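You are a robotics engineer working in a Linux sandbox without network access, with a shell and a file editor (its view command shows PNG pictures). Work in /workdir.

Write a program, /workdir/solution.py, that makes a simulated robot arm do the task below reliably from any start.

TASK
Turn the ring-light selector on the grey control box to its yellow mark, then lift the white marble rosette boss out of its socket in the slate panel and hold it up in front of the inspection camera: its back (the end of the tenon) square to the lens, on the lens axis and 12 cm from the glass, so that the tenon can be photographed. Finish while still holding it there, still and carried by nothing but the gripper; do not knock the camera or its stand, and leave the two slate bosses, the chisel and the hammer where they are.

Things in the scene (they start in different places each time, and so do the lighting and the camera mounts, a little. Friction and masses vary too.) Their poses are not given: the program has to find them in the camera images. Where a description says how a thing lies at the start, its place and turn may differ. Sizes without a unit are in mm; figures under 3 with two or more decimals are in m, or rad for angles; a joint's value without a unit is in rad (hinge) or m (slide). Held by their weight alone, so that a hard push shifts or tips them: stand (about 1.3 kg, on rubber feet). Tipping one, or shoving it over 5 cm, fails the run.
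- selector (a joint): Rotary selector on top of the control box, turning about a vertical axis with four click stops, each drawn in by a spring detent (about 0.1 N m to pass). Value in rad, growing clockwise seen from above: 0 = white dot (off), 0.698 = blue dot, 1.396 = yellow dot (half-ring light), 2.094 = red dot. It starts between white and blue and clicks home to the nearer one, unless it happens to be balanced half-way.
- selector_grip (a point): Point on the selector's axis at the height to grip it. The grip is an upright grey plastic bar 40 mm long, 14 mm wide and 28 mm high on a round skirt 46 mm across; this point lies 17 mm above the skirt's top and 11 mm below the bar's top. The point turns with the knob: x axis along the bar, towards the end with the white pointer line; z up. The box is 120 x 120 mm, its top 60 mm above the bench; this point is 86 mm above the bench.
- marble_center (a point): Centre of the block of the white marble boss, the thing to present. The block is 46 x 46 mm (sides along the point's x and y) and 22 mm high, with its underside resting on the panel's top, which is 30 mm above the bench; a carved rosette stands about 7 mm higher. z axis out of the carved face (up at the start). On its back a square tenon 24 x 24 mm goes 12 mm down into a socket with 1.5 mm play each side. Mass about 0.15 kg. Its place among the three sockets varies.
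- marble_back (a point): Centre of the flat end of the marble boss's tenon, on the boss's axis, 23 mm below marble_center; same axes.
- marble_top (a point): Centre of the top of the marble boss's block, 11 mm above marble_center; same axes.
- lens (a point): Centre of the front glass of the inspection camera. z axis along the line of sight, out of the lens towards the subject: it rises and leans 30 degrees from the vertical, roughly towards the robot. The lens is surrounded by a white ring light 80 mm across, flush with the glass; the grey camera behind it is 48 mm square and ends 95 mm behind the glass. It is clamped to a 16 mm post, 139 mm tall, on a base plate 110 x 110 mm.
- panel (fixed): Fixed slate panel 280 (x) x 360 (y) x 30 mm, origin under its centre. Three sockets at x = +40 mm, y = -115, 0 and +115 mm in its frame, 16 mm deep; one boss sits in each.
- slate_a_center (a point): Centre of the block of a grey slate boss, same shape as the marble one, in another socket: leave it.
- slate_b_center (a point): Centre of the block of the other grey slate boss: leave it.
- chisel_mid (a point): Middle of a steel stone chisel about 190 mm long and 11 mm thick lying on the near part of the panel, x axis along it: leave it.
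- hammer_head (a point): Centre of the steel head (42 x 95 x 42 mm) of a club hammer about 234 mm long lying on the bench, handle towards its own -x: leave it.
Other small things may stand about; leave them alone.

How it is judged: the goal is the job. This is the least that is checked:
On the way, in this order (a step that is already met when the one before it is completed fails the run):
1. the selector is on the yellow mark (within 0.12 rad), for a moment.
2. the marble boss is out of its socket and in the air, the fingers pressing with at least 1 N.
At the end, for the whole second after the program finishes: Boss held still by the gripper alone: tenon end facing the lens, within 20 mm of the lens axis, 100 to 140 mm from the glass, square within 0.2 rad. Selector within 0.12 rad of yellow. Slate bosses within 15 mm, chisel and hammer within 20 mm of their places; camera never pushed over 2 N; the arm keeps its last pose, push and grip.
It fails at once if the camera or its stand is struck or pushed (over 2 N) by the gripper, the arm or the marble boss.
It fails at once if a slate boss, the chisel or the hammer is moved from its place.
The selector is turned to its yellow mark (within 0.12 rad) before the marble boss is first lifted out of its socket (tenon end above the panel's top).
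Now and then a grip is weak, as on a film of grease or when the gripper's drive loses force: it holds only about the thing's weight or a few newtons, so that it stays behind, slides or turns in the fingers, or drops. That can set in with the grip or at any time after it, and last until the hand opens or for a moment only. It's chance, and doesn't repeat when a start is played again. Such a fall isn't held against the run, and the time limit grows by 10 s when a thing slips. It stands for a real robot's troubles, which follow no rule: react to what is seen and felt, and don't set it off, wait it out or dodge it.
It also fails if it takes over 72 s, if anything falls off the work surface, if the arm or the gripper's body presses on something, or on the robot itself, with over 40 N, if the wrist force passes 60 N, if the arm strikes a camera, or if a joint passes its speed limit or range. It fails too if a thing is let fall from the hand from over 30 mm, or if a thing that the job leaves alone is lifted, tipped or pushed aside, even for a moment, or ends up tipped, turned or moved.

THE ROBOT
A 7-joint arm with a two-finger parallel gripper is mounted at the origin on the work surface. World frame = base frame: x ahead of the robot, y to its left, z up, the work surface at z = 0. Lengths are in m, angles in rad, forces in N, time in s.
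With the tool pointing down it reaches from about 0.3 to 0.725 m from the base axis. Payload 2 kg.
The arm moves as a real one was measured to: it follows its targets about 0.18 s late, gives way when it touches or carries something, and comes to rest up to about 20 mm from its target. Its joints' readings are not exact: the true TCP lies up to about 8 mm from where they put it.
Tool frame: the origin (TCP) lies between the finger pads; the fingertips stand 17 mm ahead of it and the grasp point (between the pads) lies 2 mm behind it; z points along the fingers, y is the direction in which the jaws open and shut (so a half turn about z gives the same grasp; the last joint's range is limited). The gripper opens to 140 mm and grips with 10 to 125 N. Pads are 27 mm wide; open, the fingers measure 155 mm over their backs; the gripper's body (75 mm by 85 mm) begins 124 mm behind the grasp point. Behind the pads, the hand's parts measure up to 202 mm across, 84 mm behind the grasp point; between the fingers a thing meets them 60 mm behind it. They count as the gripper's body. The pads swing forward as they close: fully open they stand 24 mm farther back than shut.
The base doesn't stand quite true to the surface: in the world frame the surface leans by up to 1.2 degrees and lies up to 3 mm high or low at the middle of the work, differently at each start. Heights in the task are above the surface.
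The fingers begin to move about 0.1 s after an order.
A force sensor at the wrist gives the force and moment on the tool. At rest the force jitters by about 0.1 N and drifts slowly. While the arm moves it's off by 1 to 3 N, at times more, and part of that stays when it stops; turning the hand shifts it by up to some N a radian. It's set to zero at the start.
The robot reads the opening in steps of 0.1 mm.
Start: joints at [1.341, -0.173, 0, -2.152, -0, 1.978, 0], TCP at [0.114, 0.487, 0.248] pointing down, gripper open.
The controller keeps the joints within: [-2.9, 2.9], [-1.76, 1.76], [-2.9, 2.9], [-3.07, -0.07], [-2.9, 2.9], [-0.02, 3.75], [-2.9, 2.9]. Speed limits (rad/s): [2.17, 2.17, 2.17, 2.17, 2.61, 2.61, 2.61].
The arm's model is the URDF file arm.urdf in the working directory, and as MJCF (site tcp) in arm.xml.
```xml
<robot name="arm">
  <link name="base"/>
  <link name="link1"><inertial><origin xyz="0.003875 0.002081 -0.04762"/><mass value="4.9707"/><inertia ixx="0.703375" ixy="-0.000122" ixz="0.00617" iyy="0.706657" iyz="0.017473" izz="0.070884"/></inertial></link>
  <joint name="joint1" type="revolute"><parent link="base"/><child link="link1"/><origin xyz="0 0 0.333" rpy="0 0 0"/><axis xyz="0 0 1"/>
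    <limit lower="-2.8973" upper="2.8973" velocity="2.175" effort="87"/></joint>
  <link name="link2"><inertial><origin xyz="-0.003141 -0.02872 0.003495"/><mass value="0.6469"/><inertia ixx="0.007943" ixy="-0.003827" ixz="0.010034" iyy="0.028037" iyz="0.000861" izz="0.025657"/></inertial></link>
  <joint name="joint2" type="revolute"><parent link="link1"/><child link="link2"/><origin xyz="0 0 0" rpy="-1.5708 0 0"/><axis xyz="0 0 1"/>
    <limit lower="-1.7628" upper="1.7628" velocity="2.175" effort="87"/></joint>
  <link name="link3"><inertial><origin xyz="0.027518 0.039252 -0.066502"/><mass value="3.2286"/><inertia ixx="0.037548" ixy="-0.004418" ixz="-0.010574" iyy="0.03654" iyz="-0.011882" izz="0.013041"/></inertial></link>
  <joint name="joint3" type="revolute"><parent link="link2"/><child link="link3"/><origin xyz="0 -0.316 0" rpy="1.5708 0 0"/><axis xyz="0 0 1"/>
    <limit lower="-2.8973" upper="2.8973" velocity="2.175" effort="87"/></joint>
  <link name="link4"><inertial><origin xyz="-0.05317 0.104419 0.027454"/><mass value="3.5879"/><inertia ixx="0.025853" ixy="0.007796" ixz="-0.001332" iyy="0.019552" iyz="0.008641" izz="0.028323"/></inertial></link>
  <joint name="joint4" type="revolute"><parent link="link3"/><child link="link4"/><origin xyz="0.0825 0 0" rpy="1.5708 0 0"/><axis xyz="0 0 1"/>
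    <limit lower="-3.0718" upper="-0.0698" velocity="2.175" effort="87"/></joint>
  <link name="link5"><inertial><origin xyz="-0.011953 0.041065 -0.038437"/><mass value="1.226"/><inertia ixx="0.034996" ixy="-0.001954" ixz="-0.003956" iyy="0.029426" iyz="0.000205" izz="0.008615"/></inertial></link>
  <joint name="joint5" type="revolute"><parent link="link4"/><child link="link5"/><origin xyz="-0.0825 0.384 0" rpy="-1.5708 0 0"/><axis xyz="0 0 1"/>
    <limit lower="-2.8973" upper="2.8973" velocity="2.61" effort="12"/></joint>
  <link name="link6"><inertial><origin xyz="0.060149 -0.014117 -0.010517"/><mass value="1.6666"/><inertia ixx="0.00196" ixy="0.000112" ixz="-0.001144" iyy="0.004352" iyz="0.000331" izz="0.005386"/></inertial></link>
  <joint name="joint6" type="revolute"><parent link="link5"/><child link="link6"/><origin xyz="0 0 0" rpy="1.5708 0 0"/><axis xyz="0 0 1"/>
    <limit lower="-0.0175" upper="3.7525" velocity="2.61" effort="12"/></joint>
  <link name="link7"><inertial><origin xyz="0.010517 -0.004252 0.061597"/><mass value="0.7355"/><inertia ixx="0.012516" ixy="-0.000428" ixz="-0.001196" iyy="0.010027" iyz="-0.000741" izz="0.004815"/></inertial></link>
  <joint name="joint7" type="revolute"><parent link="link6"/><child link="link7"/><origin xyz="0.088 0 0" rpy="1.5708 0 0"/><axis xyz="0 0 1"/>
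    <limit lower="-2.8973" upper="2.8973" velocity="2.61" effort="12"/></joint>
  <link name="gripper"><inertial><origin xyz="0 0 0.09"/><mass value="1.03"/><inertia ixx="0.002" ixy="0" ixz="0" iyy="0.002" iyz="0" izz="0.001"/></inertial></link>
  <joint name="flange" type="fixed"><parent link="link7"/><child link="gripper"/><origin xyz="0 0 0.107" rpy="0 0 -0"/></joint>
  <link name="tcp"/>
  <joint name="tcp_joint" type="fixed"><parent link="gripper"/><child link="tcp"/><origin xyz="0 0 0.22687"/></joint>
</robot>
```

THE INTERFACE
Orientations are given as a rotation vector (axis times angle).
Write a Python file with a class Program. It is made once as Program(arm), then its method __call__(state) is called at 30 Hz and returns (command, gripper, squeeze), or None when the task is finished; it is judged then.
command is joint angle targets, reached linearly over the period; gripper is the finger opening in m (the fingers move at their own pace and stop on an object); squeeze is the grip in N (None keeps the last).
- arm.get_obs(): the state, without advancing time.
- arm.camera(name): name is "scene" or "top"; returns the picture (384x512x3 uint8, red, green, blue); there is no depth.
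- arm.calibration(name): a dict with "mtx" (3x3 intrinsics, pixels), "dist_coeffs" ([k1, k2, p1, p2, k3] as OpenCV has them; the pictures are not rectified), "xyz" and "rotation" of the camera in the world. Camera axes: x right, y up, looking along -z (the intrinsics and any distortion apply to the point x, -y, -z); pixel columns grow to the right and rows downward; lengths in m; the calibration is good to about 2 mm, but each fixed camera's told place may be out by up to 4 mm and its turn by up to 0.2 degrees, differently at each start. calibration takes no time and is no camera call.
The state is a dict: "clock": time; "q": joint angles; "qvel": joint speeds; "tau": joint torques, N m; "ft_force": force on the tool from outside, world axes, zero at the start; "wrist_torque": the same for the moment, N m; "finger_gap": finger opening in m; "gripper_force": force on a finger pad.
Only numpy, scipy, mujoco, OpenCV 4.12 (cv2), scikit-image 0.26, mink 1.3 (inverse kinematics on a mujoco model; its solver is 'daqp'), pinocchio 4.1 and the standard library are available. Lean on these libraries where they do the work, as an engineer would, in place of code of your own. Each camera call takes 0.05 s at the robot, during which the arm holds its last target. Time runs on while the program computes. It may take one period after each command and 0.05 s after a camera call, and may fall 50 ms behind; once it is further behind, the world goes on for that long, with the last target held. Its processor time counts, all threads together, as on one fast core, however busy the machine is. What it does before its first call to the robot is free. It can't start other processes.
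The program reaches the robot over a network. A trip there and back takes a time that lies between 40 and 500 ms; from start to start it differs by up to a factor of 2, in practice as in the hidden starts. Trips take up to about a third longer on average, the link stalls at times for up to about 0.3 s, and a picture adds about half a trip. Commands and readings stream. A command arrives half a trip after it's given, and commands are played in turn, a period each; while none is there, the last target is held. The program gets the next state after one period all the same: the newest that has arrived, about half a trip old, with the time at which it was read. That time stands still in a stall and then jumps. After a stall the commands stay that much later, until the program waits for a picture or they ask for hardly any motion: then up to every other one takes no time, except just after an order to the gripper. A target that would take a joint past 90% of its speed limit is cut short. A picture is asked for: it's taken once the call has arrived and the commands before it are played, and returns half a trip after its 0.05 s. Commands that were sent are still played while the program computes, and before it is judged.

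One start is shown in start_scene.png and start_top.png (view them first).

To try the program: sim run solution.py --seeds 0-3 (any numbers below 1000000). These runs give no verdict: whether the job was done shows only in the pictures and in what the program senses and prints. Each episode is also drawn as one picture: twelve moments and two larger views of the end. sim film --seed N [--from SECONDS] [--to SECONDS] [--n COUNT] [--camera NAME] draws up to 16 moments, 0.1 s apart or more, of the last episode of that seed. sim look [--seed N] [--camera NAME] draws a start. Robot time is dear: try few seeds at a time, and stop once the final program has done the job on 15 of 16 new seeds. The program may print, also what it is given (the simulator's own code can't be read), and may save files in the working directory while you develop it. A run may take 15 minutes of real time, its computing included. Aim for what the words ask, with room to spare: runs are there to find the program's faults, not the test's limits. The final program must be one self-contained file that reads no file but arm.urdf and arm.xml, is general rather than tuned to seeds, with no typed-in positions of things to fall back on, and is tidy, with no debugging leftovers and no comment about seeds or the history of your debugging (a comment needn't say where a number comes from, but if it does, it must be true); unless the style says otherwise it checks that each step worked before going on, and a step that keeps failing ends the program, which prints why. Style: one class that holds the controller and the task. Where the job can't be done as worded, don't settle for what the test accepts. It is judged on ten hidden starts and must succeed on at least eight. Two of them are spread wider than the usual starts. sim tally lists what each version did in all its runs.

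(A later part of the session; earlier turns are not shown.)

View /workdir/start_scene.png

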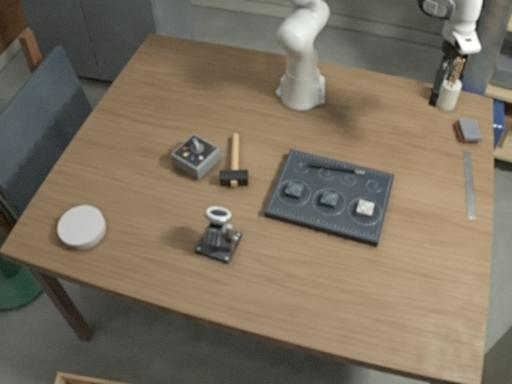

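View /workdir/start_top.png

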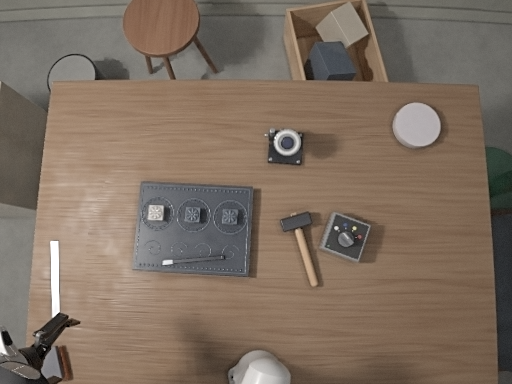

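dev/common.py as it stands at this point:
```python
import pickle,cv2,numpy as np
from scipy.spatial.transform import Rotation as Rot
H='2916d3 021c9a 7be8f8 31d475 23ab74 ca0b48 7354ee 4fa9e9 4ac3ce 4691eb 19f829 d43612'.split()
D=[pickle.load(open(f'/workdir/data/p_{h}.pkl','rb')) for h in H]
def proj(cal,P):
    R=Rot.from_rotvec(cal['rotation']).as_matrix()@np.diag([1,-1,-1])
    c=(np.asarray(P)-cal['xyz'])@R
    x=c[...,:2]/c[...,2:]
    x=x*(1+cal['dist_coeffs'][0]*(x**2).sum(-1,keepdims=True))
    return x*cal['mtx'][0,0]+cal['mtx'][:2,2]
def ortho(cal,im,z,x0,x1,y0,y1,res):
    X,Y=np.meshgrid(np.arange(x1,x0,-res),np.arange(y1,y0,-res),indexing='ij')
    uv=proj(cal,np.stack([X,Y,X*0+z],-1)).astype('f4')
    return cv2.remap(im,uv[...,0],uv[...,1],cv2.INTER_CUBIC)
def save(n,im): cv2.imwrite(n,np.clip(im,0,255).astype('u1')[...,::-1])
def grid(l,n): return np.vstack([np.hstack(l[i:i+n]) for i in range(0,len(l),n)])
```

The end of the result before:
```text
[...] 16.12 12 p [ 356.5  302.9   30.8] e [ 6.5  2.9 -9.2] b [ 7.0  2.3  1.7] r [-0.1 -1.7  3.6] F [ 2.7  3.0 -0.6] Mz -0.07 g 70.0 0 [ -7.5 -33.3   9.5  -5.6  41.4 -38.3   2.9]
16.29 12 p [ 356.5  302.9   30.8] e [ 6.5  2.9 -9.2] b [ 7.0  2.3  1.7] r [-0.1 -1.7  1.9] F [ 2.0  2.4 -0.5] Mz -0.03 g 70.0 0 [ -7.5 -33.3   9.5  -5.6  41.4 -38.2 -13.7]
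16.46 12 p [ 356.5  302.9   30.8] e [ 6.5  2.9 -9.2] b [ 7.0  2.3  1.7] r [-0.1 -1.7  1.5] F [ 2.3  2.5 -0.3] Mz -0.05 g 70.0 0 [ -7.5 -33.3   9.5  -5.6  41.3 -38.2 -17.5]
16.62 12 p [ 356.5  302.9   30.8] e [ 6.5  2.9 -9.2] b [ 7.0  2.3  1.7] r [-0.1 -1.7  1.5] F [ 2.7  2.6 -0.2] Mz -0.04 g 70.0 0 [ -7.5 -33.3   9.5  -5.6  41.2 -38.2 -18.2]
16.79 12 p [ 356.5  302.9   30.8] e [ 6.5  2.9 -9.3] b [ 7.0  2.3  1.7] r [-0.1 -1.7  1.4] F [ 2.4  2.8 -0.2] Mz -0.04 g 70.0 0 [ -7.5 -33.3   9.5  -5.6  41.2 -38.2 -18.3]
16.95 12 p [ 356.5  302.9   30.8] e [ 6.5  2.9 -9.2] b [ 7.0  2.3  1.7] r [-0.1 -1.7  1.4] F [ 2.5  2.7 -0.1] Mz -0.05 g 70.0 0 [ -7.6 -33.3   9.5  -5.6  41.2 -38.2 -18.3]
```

```bash
cd /workdir; cat > solution.py <<'E'
"""Turn the ring-light selector to yellow, then present the marble boss to the inspection camera."""
from collections import deque

import cv2
import mink
import mujoco
import numpy as np
from scipy.optimize import least_squares
from scipy.spatial.transform import Rotation
from scipy.special import expit

RATE = 30
CAMERAS = ("top", "scene")
UP = np.array([0.0, 0.0, 1.0])

# Selector and control box.
CLICK = 0.698
YELLOW = 2 * CLICK
BOX_TOP = 0.060
SKIRT_TOP = 0.069
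BAR_TOP = 0.097
BAR_WIDTH = 0.014
KNOB_X = -0.008             # the knob's axis in the box's frame
WHITE_BEARING = np.pi / 3   # direction of the white dot in the box's frame

# Panel and bosses.
PANEL_TOP = 0.030
SOCKETS = [(0.04, y) for y in (-0.115, 0.0, 0.115)]
BLOCK = 0.046
HALF_HEIGHT = 0.011
TENON_END = 0.023

# Inspection camera.
LENS_HEIGHT = 0.138
LENS_LEAN = np.pi / 6
STAND_OFF = 0.12

# Arm.
POSTURE = np.array([0.0, 0.0, 0.0, -2.0, 0.0, 2.0, 0.0])
TRAVEL_HEIGHT = 0.26
JOINT_SPEED = 1.3
LAG_STEPS = 9               # periods from giving a target to reading the arm there
TOUCH_FORCE = 4.5

# Rough colours, used only to find things; the fits work out the true ones.
WOOD, SLATE, MARBLE = (155, 118, 88), (78, 84, 92), (215, 210, 198)
GREY, DARK, WHITE, GLASS = (125, 125, 125), (55, 55, 55), (215, 215, 210), (62, 64, 88)
DOTS = [WHITE, (65, 85, 160), (205, 200, 120), (175, 75, 75)]


def pose(position=(0, 0, 0), rotvec=(0, 0, 0)):
    result = np.eye(4)
    result[:3, :3] = cv2.Rodrigues(np.array(rotvec, float))[0]
    result[:3, 3] = position
    return result


def moved(frame, points):
    return np.asarray(points) @ frame[:3, :3].T + frame[:3, 3]


def shifted(frame, offset):
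    return pose(offset) @ frame


def turn_between(start, end):
    """Rotation vector, in world axes, from one pose to another."""
    return Rotation.from_matrix(end[:3, :3] @ start[:3, :3].T).as_rotvec()


def pointing_down(position, yaw):
    return pose(position, yaw * UP) @ pose(rotvec=(np.pi, 0, 0))


def rectangle(length, width, z, x=0.0, y=0.0):
    return np.array([[x + i * length / 2, y + j * width / 2, z]
                     for i, j in ((1, 1), (-1, 1), (-1, -1), (1, -1))])


def disc(diameter, z, x=0.0, y=0.0, corners=16):
    angles = np.arange(corners) * 2 * np.pi / corners
    return np.c_[x + diameter / 2 * np.cos(angles), y + diameter / 2 * np.sin(angles),
                 np.full(corners, z)]


def cuboid(colour, length, width, bottom, top, x=0.0, y=0.0):
    """Layers of a cuboid: its outline, then its six faces."""
    low, high = rectangle(length, width, bottom, x, y), rectangle(length, width, top, x, y)
    sides = [np.array([low[i - 1], low[i], high[i], high[i - 1]]) for i in range(4)]
    return [(points, colour) for points in [np.r_[low, high], *sides, low[::-1], high]]


def placed(frame, layers):
    return [(moved(frame, points), colour) for points, colour in layers]


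class Program:
    """The task is a generator that yields once a period; __call__ steps it and servos the arm."""

    def __init__(self, arm):
        model = mujoco.MjModel.from_xml_path("arm.xml")
        self.joint_range = model.jnt_range + [0.08, -0.08]
        self.kinematics = mink.Configuration(model)
        self.reach_task = mink.FrameTask("tcp", "site", 1.0, 0.3, lm_damping=1e-2)
        self.posture_task = mink.PostureTask(model, 2e-3)
        self.posture_task.set_target(POSTURE)

        self.arm = arm
        self.cameras = {name: self.camera_model(arm.calibration(name)) for name in CAMERAS}
        self.pictures = {}
        self.state = arm.get_obs()
        self.target = np.array(self.state["q"])
        self.history = deque([self.target] * LAG_STEPS, LAG_STEPS)
        self.trim = np.zeros(7)
        self.trimming = True
        self.opening, self.squeeze = 0.07, 40.0
        self.forces = deque(maxlen=3)
        self.steps = self.task()

    # ---------------------------------------------------------------- controller

    def __call__(self, state):
        fresh = state["clock"] > self.state["clock"]
        self.state = state
        self.forces.append(state["ft_force"])
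        try:
            next(self.steps)
        except StopIteration:
            return None
        except RuntimeError as reason:
            print(f"Stopped: {reason}")
            return None
        # Friction and load leave the arm short of its target: integrate that away when it is slow.
        if self.trimming and fresh and np.abs(self.target - self.history[0]).max() < 0.06:
            error = self.history[0] - state["q"]
            self.trim = np.clip(self.trim + 2.2 / RATE * np.clip(error, -0.04, 0.04), -0.12, 0.12)
        self.history.append(self.target)
        return self.target + self.trim, self.opening, self.squeeze

    def tcp(self, q=None):
        """Pose of the tool at the given joint angles, by default the measured ones."""
        self.kinematics.update(self.state["q"] if q is None else q)
        return self.kinematics.get_transform_frame_to_world("tcp", "site").as_matrix()

    def force(self):
        return np.mean(self.forces, axis=0)

    def solve(self, goal, seed, iterations=40):
        """Joint angles for a tool pose, or None if it is out of reach."""
        self.kinematics.update(seed)
        self.reach_task.set_target(mink.SE3.from_matrix(goal))
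        for _ in range(iterations):
            step = mink.solve_ik(self.kinematics, [self.reach_task, self.posture_task], 1.0, "daqp", 1e-4)
            self.kinematics.integrate_inplace(step, 1.0)
            if np.abs(step).max() < 1e-3:
                break
        q = self.kinematics.q.copy()
        error = self.reach_task.compute_error(self.kinematics)
        inside = np.all((q > self.joint_range[:, 0]) & (q < self.joint_range[:, 1]))
        return q if inside and np.abs(error[:3]).max() < 1e-3 and np.abs(error[3:]).max() < 1e-2 else None

    def aim(self, goal):
        """Make a nearby tool pose this period's target."""
        q = self.solve(goal, self.target, 4)
        if q is None:
            raise RuntimeError(f"the arm cannot reach {np.round(goal[:3, 3], 3)}")
        self.target = self.target + np.clip(q - self.target, -0.06, 0.06)

    @staticmethod
    def ramp(duration):
        """Minimum-jerk progress from 0 to 1, one value a period."""
        u = np.linspace(0, 1, int(max(duration, 0.3) * RATE) + 1)[1:]
        return u ** 3 * (10 - 15 * u + 6 * u * u)

    def wait(self, duration):
        for _ in range(round(duration * RATE)):
            yield

    def move_joints(self, goal):
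        start = self.target
        for share in self.ramp(max(0.8, 1.875 * np.abs(goal - start).max() / JOINT_SPEED)):
            self.target = start + share * (goal - start)
            yield

    def line(self, goal, speed, turn_speed=0.7):
        """Poses along a straight line from the present target, one a period."""
        start = self.tcp(self.target)
        offset, turn = goal[:3, 3] - start[:3, 3], turn_between(start, goal)
        for share in self.ramp(max(np.linalg.norm(offset) / speed, np.linalg.norm(turn) / turn_speed)):
            step = pose(rotvec=share * turn) @ start
            step[:3, 3] = start[:3, 3] + share * offset
            yield step

    def move_line(self, goal, speed=0.15):
        for step in self.line(goal, speed):
            self.aim(step)
            yield

    def settle(self, tolerance=0.002, timeout=2.0):
        """Wait until the measured tool pose has reached its target."""
        self.trimming = True
        goal, good = self.tcp(self.target), 0
        for _ in range(round(timeout * RATE)):
            now = self.tcp()
            near = (np.linalg.norm(goal[:3, 3] - now[:3, 3]) < tolerance
                    and np.linalg.norm(turn_between(now, goal)) < 8 * tolerance)
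            good = good + 1 if near else 0
            if good >= 4:
                return
            yield

    def touch_down(self, depth):
        """Lower the hand until it is stopped; return the tool's pose there, or None."""
        goal, free = self.tcp(self.target), self.force()
        for _ in range(int(depth / 0.02 * RATE)):
            if self.force()[2] - free[2] > TOUCH_FORCE:
                return self.tcp()
            goal = shifted(goal, -0.02 / RATE * UP)
            self.aim(goal)
            yield
        return None

    def comply(self, poses, free):
        """Follow poses while giving way sideways to what the hand holds."""
        self.trimming = False
        give = np.zeros(3)
        for goal in poses:
            push = (self.force() - free) * [1, 1, 0]
            size = np.linalg.norm(push)
            if size > 40:
                raise RuntimeError("the hand is jammed")
            give += push * max(0.0, 1 - 1.5 / (size + 1e-9)) * 0.0016 / RATE
            self.aim(shifted(goal, give))
            yield

    def grip(self, squeeze):
        """Close the fingers, letting the hand centre itself on what they meet."""
        free = self.force()
        self.opening, self.squeeze = 0.0, squeeze
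        yield from self.comply([self.tcp(self.target)] * round(1.3 * RATE), free)
        return free

    @staticmethod
    def tip_length(opening):
        """How far the fingertips stand ahead of the TCP; the pads swing back as they open."""
        return 0.017 - 0.1 + np.sqrt(0.1 ** 2 - (opening / 2 - 0.005) ** 2)

    def travel(self, goal):
        """Rise to a height that clears everything, and swing over the goal."""
        here = self.tcp(self.target)
        if here[2, 3] < TRAVEL_HEIGHT - 0.03:
            yield from self.move_line(shifted(here, (TRAVEL_HEIGHT - here[2, 3]) * UP), 0.2)
        over = shifted(goal, max(0.0, TRAVEL_HEIGHT - goal[2, 3]) * UP)
        q = self.solve(over, self.seed_for(over))
        if q is None:
            raise RuntimeError(f"the arm cannot reach {np.round(over[:3, 3], 3)}")
        yield from self.move_joints(q)

    @staticmethod
    def seed_for(goal):
        q = POSTURE.copy()
        q[0] = np.arctan2(goal[1, 3], goal[0, 3])
        q[6] = (q[0] - np.arctan2(-goal[0, 1], goal[1, 1]) + 2 * np.pi) % (2 * np.pi) - np.pi
        q[6] = np.clip(q[6], -2.7, 2.7)
        return q

    # ---------------------------------------------------------------- cameras

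    @staticmethod
    def camera_model(calibration):
        frame = pose(calibration["xyz"], calibration["rotation"]) @ np.diag([1, -1, -1, 1])
        return {"pose": frame, "mtx": np.array(calibration["mtx"], float),
                "dist": np.array(calibration["dist_coeffs"], float)}

    @staticmethod
    def project(camera, points):
        local = (np.reshape(points, (-1, 3)) - camera["pose"][:3, 3]) @ camera["pose"][:3, :3]
        return cv2.projectPoints(local, np.zeros(3), np.zeros(3), camera["mtx"], camera["dist"])[0][:, 0]

    @staticmethod
    def unproject(camera, pixels, height):
        """Where the rays through pixels meet a level plane."""
        flat = cv2.undistortPoints(np.reshape(pixels, (-1, 1, 2)).astype(float), camera["mtx"], camera["dist"])
        rays = np.c_[flat[:, 0], np.ones(len(flat))] @ camera["pose"][:3, :3].T
        eye = camera["pose"][:3, 3]
        return eye + rays * (height - eye[2]) / rays[:, 2:]

    def look(self):
        for name in CAMERAS:
            self.pictures[name] = cv2.GaussianBlur(self.arm.camera(name).astype(np.float32), (0, 0), 0.6)

    def coverage(self, name, layers, pixels):
        """Share of each pixel taken by each layer, and last by the background.

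        A layer is the convex outline of some points, painted over the layers before it.
        One of four points is a face, seen only from the side where they run anticlockwise.
        """
        shares = np.zeros((len(layers) + 1, len(pixels)), np.float32)
        shares[-1] = 1
        corners = self.project(self.cameras[name], np.vstack([points for points, _ in layers]))
        outlines = np.split(corners.astype(np.float32), np.cumsum([len(points) for points, _ in layers])[:-1])
        for index, outline in reversed(list(enumerate(outlines))):
            is_face = len(outline) == 4
            if is_face and cv2.contourArea(outline, True) > -0.5:
                continue
            hull = cv2.convexHull(outline)[:, 0]
            edges = np.roll(hull, -1, axis=0) - hull
            normals = edges[:, ::-1] * np.float32([-1, 1]) / (np.hypot(*edges.T)[:, None] + 1e-9)
            depth = (normals @ pixels.T - (normals * hull).sum(axis=1)[:, None]) / 0.55
            shares[index] = shares[-1] * (expit(depth).prod(axis=0) if is_face else expit(depth.min(axis=0)))
            shares[-1] -= shares[index]
        return shares

    def patch(self, name, layers, margin):
        """The pixels (column, row) in and around the picture of some layers."""
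        corners = self.project(self.cameras[name], np.vstack([points for points, _ in layers]))
        mask = np.zeros(self.pictures[name].shape[:2], np.uint8)
        cv2.fillConvexPoly(mask, cv2.convexHull(np.round(corners).astype(np.int32)), 1)
        mask = cv2.dilate(mask, cv2.getStructuringElement(cv2.MORPH_ELLIPSE, (2 * margin + 1,) * 2))
        return np.argwhere(mask)[:, ::-1]

    def search(self, name, layers, anchor, allowed, background=WOOD, margin=1):
        """Slide a drawing of the layers over a picture.

        Returns the best correlation and the pixel, among the allowed ones, where it puts the anchor.
        """
        pixels = self.patch(name, layers, margin)
        colours = np.float32([colour for _, colour in layers] + [background])
        corner = pixels.min(axis=0)
        columns, rows = (pixels - corner).T
        drawing = np.zeros((rows.max() + 1, columns.max() + 1, 3), np.float32)
        mask = np.zeros_like(drawing)
        drawing[rows, columns] = self.coverage(name, layers, np.float32(pixels)).T @ colours
        mask[rows, columns] = 1
        offset = self.project(self.cameras[name], anchor)[0] - corner
        size = np.array(drawing.shape[1::-1])
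        places = np.round(allowed - offset).astype(int)
        places = places[np.all((places >= 0) & (places + size <= self.pictures[name].shape[1::-1]), axis=1)]
        low, high = places.min(axis=0), places.max(axis=0) + size
        window = self.pictures[name][low[1]:high[1], low[0]:high[0]]
        match = cv2.matchTemplate(window, drawing, cv2.TM_CCOEFF_NORMED, mask=mask)
        scores = np.nan_to_num(match[places[:, 1] - low[1], places[:, 0] - low[0]], posinf=0.0)
        return scores.max(), places[scores.argmax()] + offset

    def misfit(self, name, layers, pixels):
        """What is left of a patch once each layer and the background have their best colours."""
        shares = self.coverage(name, layers, np.float32(pixels))
        basis = np.vstack([shares, shares[-1] * (pixels - pixels.mean(axis=0)).T / 20])
        seen = self.pictures[name][pixels[:, 1], pixels[:, 0]]
        seen = seen - seen.mean(axis=0)
        colours = np.linalg.solve(basis @ basis.T + 0.05 * np.eye(len(basis)), basis @ seen)
        return (basis.T @ colours - seen).ravel()

    def fit(self, names, model, guess, scale, margin=2):
        """Adjust the parameters of model(parameters) -> layers until it matches the pictures."""
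        guess, scale = np.array(guess, float), np.array(scale, float)
        patches = {name: self.patch(name, model(guess), margin) for name in names}

        def residual(change):
            layers = model(guess + change * scale)
            return np.concatenate([self.misfit(name, layers, patches[name]) for name in names])

        def jacobian(change):
            base = residual(change)
            return np.stack([(residual(change + step) - base) / 0.05 for step in 0.05 * np.eye(len(guess))], 1)

        found = least_squares(residual, np.zeros(len(guess)), jacobian, loss="soft_l1", f_scale=10,
                              max_nfev=10, ftol=1e-3)
        return guess + found.x * scale

    # ---------------------------------------------------------------- what the things look like

    @staticmethod
    def dial_layers():
        """The top of the control box, about its centre."""
        bearings = WHITE_BEARING - CLICK * np.arange(4)
        dots = [(disc(0.013, 0, KNOB_X + 0.043 * np.cos(b), 0.043 * np.sin(b), 8), colour)
                for b, colour in zip(bearings, DOTS)]
        skirt = disc(0.046, SKIRT_TOP - BOX_TOP, KNOB_X)
        return [(rectangle(0.12, 0.12, 0), GREY), (rectangle(0.106, 0.106, 0), DARK), *dots,
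                (np.r_[skirt, disc(0.046, 0, KNOB_X)], GREY), (skirt, GREY)]

    def box_layers(self, value):
        top = BAR_TOP - BOX_TOP
        bar = cuboid(GREY, 0.04, BAR_WIDTH, SKIRT_TOP - BOX_TOP, top)
        bar.append((rectangle(0.018, 0.004, top, 0.01), WHITE))
        return (cuboid(GREY, 0.12, 0.12, -BOX_TOP, 0)[:-1] + self.dial_layers()
                + placed(pose((KNOB_X, 0, 0), (WHITE_BEARING - value) * UP), bar))

    @staticmethod
    def panel_layers():
        """The panel, about the centre of its top."""
        return cuboid(SLATE, 0.28, 0.36, -PANEL_TOP, 0)

    @staticmethod
    def ring_layers():
        """The ring light and the glass, about the lens, leaning towards -x."""
        body = np.r_[disc(0.068, 0), disc(0.08, -0.006), disc(0.068, -0.014)]
        return placed(pose(rotvec=(0, -LENS_LEAN, 0)),
                      [(body, WHITE), (disc(0.052, 0), GREY), (disc(0.04, 0), GLASS)])

    def stand_layers(self):
        """The whole inspection camera, about the lens."""
        plate = 0.01 - LENS_HEIGHT
        screws = [(disc(0.01, plate + 0.003, 0.03 + x, y, 8), GREY)
                  for x in (-0.045, 0.045) for y in (-0.045, 0.045)]
        body = cuboid(GREY, 0.048, 0.048, -0.095, -0.04) + [(np.r_[disc(0.04, -0.04), disc(0.04, -0.01)], DARK)]
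        post = disc(0.016, plate + 0.139, 0.031, 0.047, 8)
        return ([(rectangle(0.11, 0.11, plate, 0.03), DARK), *screws]
                + placed(pose(rotvec=(0, -LENS_LEAN, 0)), body)
                + [(np.r_[post, disc(0.016, plate, 0.031, 0.047, 8)], GREY), (post, WHITE)] + self.ring_layers())

    # ---------------------------------------------------------------- finding the things

    def workspace_pixels(self, height):
        """Pixels of the top picture that show places the hand could get at."""
        rows, columns = self.pictures["top"].shape[:2]
        pixels = np.mgrid[:columns, :rows].reshape(2, -1).T
        points = self.unproject(self.cameras["top"], pixels, height)
        radius = np.hypot(points[:, 0], points[:, 1])
        return pixels[(radius > 0.25) & (radius < 0.9) & (points[:, 0] > 0.1)]

    def find(self, what, layers, height, yaws, margin=1):
        """Search the whole workspace for a thing; return its rough x, y and yaw."""
        allowed = self.workspace_pixels(height)
        anchor = self.unproject(self.cameras["top"], allowed.mean(axis=0), height)[0]
        found = [(*self.search("top", placed(pose(anchor, yaw * UP), layers), anchor, allowed, margin=margin), yaw)
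                 for yaw in yaws]
        score, pixel, yaw = max(found, key=lambda match: match[0])
        if score < 0.5:
            raise RuntimeError(f"the {what} is not to be seen")
        return np.r_[self.unproject(self.cameras["top"], pixel, height)[0, :2], yaw]

    def locate(self, name, layers, height, guess, background=WOOD, turn=0.05):
        """Refine x, y and yaw of a thing at a known height in one picture."""
        anchor = np.r_[guess[:2], height]
        nearby = self.project(self.cameras[name], anchor) + np.mgrid[-6:7, -6:7].reshape(2, -1).T
        _, pixel = self.search(name, placed(pose(anchor, guess[2] * UP), layers), anchor, nearby, background)
        start = np.r_[self.unproject(self.cameras[name], pixel, height)[0, :2], guess[2]]
        return self.fit([name], lambda p: placed(pose((p[0], p[1], height), p[2] * UP), layers),
                        start, (0.003, 0.003, turn))

    def read_selector(self, box):
        """The selector's value, given the box's x, y and yaw in each camera."""
        def error(value):
            total = 0.0
            for name in CAMERAS:
                frame = pose((*box[name][:2], BOX_TOP), box[name][2] * UP)
                pixels = self.patch(name, placed(frame, [(disc(0.056, 0, KNOB_X), GREY),
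                                                         (disc(0.046, BAR_TOP - BOX_TOP, KNOB_X), GREY)]), 1)
                total += np.log(np.mean(self.misfit(name, placed(frame, self.box_layers(value)), pixels) ** 2))
            return total
        return min(np.arange(-0.2, 3 * CLICK + 0.2, CLICK / 16), key=error)

    def adjust(self, sightings, heights):
        """Bring the cameras into agreement on things at known heights above the tilted bench.

        Corrects the cameras' poses, sets the bench's plane and returns the things' positions.
        """
        seen = {name: self.project(self.cameras[name], [np.r_[s[name][:2], h] for s, h in zip(sightings, heights)])
                for name in CAMERAS}
        rough = np.array([s["top"][:2] for s in sightings])
        middle = rough.mean(axis=0)

        def unpack(p):
            cameras = {name: dict(self.cameras[name], pose=self.cameras[name]["pose"]
                                  @ pose(0.0025 * change[:3], 0.0017 * change[3:]))
                       for name, change in zip(CAMERAS, p[:12].reshape(2, 6))}
            slope = 0.01 * p[12:14]
            plane = np.r_[slope, 0.0025 * p[14] - slope @ middle]
            lift = 0.002 * p[15:15 + len(heights)]
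            places = rough + 0.003 * p[15 + len(heights):].reshape(-1, 2)
            return cameras, plane, np.c_[places, places @ plane[:2] + plane[2] + heights + lift]

        def residual(p):
            cameras, _, points = unpack(p)
            errors = [(self.project(cameras[name], points) - seen[name]).ravel() / 0.4 for name in CAMERAS]
            return np.concatenate([*errors, p[:15 + len(heights)]])

        best = least_squares(residual, np.zeros(15 + 3 * len(heights)), loss="soft_l1", f_scale=2, max_nfev=10)
        self.cameras, self.bench, points = unpack(best.x)
        return points

    def survey(self):
        """Find the control box, the panel, the marble boss and the lens."""
        self.look()
        box, panel, marble, lens = {}, {}, {}, {}

        guess = self.find("control box", self.dial_layers(), BOX_TOP, np.arange(-np.pi, np.pi, np.pi / 12))
        for name in CAMERAS:
            guess = box[name] = self.locate(name, self.dial_layers(), BOX_TOP, guess)
        self.selector = self.read_selector(box)
        for name in CAMERAS:
            box[name] = self.locate(name, self.box_layers(self.selector), BOX_TOP, box[name])
        self.selector = self.read_selector(box)

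        guess = self.find("panel", self.panel_layers(), PANEL_TOP, np.arange(-np.pi / 2, np.pi / 2, np.pi / 18), 5)
        for name in CAMERAS:
            guess = panel[name] = self.locate(name, self.panel_layers(), PANEL_TOP, guess, turn=0.02)

        boss_top = PANEL_TOP + 2 * HALF_HEIGHT
        frame = pose((*panel["top"][:2], boss_top), panel["top"][2] * UP)
        sockets = moved(frame, [(x, y, 0) for x, y in SOCKETS])
        brightness = [cv2.getRectSubPix(self.pictures["top"], (9, 9), tuple(pixel)).mean()
                      for pixel in self.project(self.cameras["top"], sockets)]
        guess = np.r_[sockets[np.argmax(brightness), :2], panel["top"][2]]
        for name in CAMERAS:
            guess = marble[name] = self.locate(name, cuboid(MARBLE, BLOCK, BLOCK, -2 * HALF_HEIGHT, 0),
                                               boss_top, guess, SLATE)

        guess = self.find("inspection camera", self.ring_layers(), LENS_HEIGHT, [0.0], 2)
        anchor = np.r_[guess[:2], LENS_HEIGHT]
        nearby = self.project(self.cameras["top"], anchor) + np.mgrid[-2:3, -2:3].reshape(2, -1).T
        guess[2] = max(np.arange(-1.3, 1.3, 0.1), key=lambda yaw: self.search(
            "top", placed(pose(anchor, yaw * UP), self.stand_layers()), anchor, nearby, margin=2)[0])
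        yaws = []
        for name in CAMERAS:
            guess = self.locate(name, self.stand_layers(), LENS_HEIGHT, guess)
            yaws.append(guess[2])
            lens[name] = self.locate(name, self.ring_layers(), LENS_HEIGHT, guess, turn=1e-6)

        self.dbg = dict(box=box, panel=panel, marble=marble, lens=lens, yaws=yaws)
        points = self.adjust([box, panel, marble, lens], [BOX_TOP, PANEL_TOP, boss_top, LENS_HEIGHT])
        self.box = pose(points[0], box["top"][2] * UP)
        self.panel = pose(points[1], panel["top"][2] * UP)
        self.boss = pose(points[2] - HALF_HEIGHT * UP, marble["top"][2] * UP)
        self.lens = pose(points[3], np.mean(yaws) * UP) @ pose(rotvec=(0, -LENS_LEAN, 0))

    # ---------------------------------------------------------------- the task

    def task(self):
        self.survey()
        yield from self.turn_selector()
        yield from self.pick()
        yield from self.present()

    def turn_selector(self):
        axis = moved(self.box, (KNOB_X, 0, 0))
        yaw = np.arctan2(self.box[1, 0], self.box[0, 0]) + WHITE_BEARING - self.selector
        turn = self.selector - YELLOW
        bearing = np.arctan2(axis[1], axis[0])
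        yaw -= np.pi * np.round((yaw + turn / 2 - bearing) / np.pi)
        self.opening = 0.07
        hover = pointing_down(axis + (self.tip_length(self.opening) + 0.05) * UP, yaw)
        yield from self.travel(hover)
        yield from self.move_line(hover)
        yield from self.settle(0.004)
        yield from self.move_line(shifted(hover, -0.03 * UP), 0.06)
        yield from self.settle()
        contact = yield from self.touch_down(0.05)
        if contact is None:
            raise RuntimeError("no box under the fingers")
        box_top = contact[2, 3] - self.tip_length(self.opening)
        print("box touch", box_top - axis[2])
        grasp = pointing_down((*axis[:2], box_top + SKIRT_TOP - BOX_TOP + 0.007 + self.tip_length(BAR_WIDTH)), yaw)
        yield from self.move_line(grasp, 0.04)
        yield from self.settle(0.003)
        free = yield from self.grip(30)
        print("knob", self.state["finger_gap"], (np.linalg.inv(grasp) @ self.tcp())[:3, 3], self.force() - free)
        yield from self.comply(self.line(self.tcp(self.target) @ pose(rotvec=-(turn - 0.04) * UP), 0.05), free)
        yield from self.comply([self.tcp(self.target)] * 15, free)
        print("turned", self.state["finger_gap"], (np.linalg.inv(grasp) @ self.tcp())[:3, 3], turn_between(grasp, self.tcp()), turn)
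        self.opening = 0.05
        yield from self.wait(0.5)
        self.trimming = True

    def pick(self):
        yaw = np.arctan2(self.boss[1, 0], self.boss[0, 0])
        self.opening = 0.078
        base = self.boss[:3, 3] - HALF_HEIGHT * UP
        hover = pointing_down(base + (self.tip_length(self.opening) + 0.045) * UP, yaw)
        yield from self.travel(hover)
        self.look()
        print("selector now", self.read_selector(self.dbg["box"]))
        yield from self.move_line(hover)
        yield from self.settle(0.003)
        yield from self.move_line(shifted(hover, -0.025 * UP), 0.05)
        yield from self.settle()
        contact = yield from self.touch_down(0.05)
        if contact is None:
            raise RuntimeError("no panel under the fingers")
        floor = contact[2, 3] - self.tip_length(self.opening)
        print("panel touch", floor - base[2])
        grasp = pointing_down((*base[:2], floor + 0.002 + self.tip_length(BLOCK)), yaw)
        yield from self.move_line(grasp, 0.03)
        yield from self.settle()
        free = yield from self.grip(70)
        print("boss", self.state["finger_gap"], (np.linalg.inv(grasp) @ self.tcp())[:3, 3], self.force() - free)
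        self.held = pose((0, 0, self.tcp()[2, 3] - floor - HALF_HEIGHT), (np.pi, 0, 0))
        yield from self.comply(self.line(shifted(self.tcp(self.target), 0.04 * UP), 0.04), free)
        self.trimming = True

    def present(self):
        goal = self.lens @ pose((0, 0, STAND_OFF + TENON_END)) @ np.linalg.inv(self.held)
        yield from self.travel(goal)
        yield from self.move_line(goal)
        yield from self.settle()
        self.trimming = False
        yield from self.wait(0.5)
        self.look()
        print("end", self.state["clock"], self.state["finger_gap"], self.state["gripper_force"])
E
cat > dev/wrap.py <<'E'

import pickle as _pk, hashlib as _hl
_Base = Program
class Program(_Base):
    def __init__(s, arm):
        np.set_printoptions(precision=4, suppress=True, linewidth=160)
        s._cal = {n: arm.calibration(n) for n in CAMERAS}
        s._h = _hl.md5(np.array(s._cal['top']['xyz']).tobytes()).hexdigest()[:6]
        s._log, s._looks = [], []
        print('id', s._h)
        super().__init__(arm)
    def look(s):
        super().look()
        s._looks.append(dict(st=s.state, pics={n: p.astype('f2') for n, p in s.pictures.items()},
            **{k: getattr(s, k, None) for k in ('cameras', 'held', 'lens', 'boss', 'box', 'panel', 'bench')}))
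        s._dump()
    def _dump(s):
        _pk.dump((s._log, s._looks, s._cal), open(f'/workdir/data/r_{s._h}.pkl', 'wb'))
    def __call__(s, st):
        r = super().__call__(st)
        g, ph = s.steps, []
        while g is not None and hasattr(g, 'gi_code'):
            ph.append(g.gi_code.co_name); g = g.gi_yieldfrom
        s._log.append(dict(st, cmd=s.target + s.trim, nom=s.target.copy(), ph='/'.join(ph[1:])))
        if r is None or len(s._log) % 150 == 0: s._dump()
        return r
E
cat > dev/off.py <<'E'
import sys,os,time;sys.path.insert(0,'/workdir');os.chdir('/workdir')
import cv2;cv2.setNumThreads(1)
from common import *
import solution as S
np.set_printoptions(precision=4,suppress=True,linewidth=180)
class Arm:
    def __init__(s,d):s.d=d
    def calibration(s,n):return s.d['cal'][n]
    def camera(s,n):return s.d['im'][n][0]
    def get_obs(s):return s.d['st']
if __name__=='__main__':
  for i,d in enumerate(D):
    p=S.Program(Arm(d));t=time.time();p.survey()
    print(i,'%.1fs'%(time.time()-t),'sel %.2f'%p.selector,'bench',p.bench,'lens',p.lens[:3,3],'h %.4f'%(p.lens[2,3]-p.bench@[*p.lens[:2,3],1]),np.array(p.dbg['yaws']))
    print('   ',*[f"{k} {p.dbg[k]['top']-p.dbg[k]['scene']}" for k in('box','panel','marble','lens')],'%.3f'%(p.dbg['marble']['top'][2]-p.dbg['panel']['top'][2]))
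E
cd dev;export OMP_NUM_THREADS=1 OPENBLAS_NUM_THREADS=1; python off.py
```

```text
0 4.5s sel 0.67 bench [ 0.0026 -0.0004  0.0003] lens [ 0.6978 -0.144   0.1407] h 0.1385 [-0.1294 -0.1522]
    box [ 0.0111  0.0015 -0.0039] panel [ 0.0042  0.0021 -0.01  ] marble [ 0.0176  0.0018 -0.021 ] lens [ 0.012  -0.0004  0.0227] -0.013
Traceback (most recent call last):
  File "/workdir/dev/off.py", line 13, in <module>
    p=S.Program(Arm(d));t=time.time();p.survey()
                                      ~~~~~~~~^^
  File "/workdir/solution.py", line 497, in survey
    guess = self.find("panel", self.panel_layers(), PANEL_TOP, np.arange(-np.pi / 2, np.pi / 2, np.pi / 18), 5)
  File "/workdir/solution.py", line 431, in find
    raise RuntimeError(f"the {what} is not to be seen")
RuntimeError: the panel is not to be seen
```

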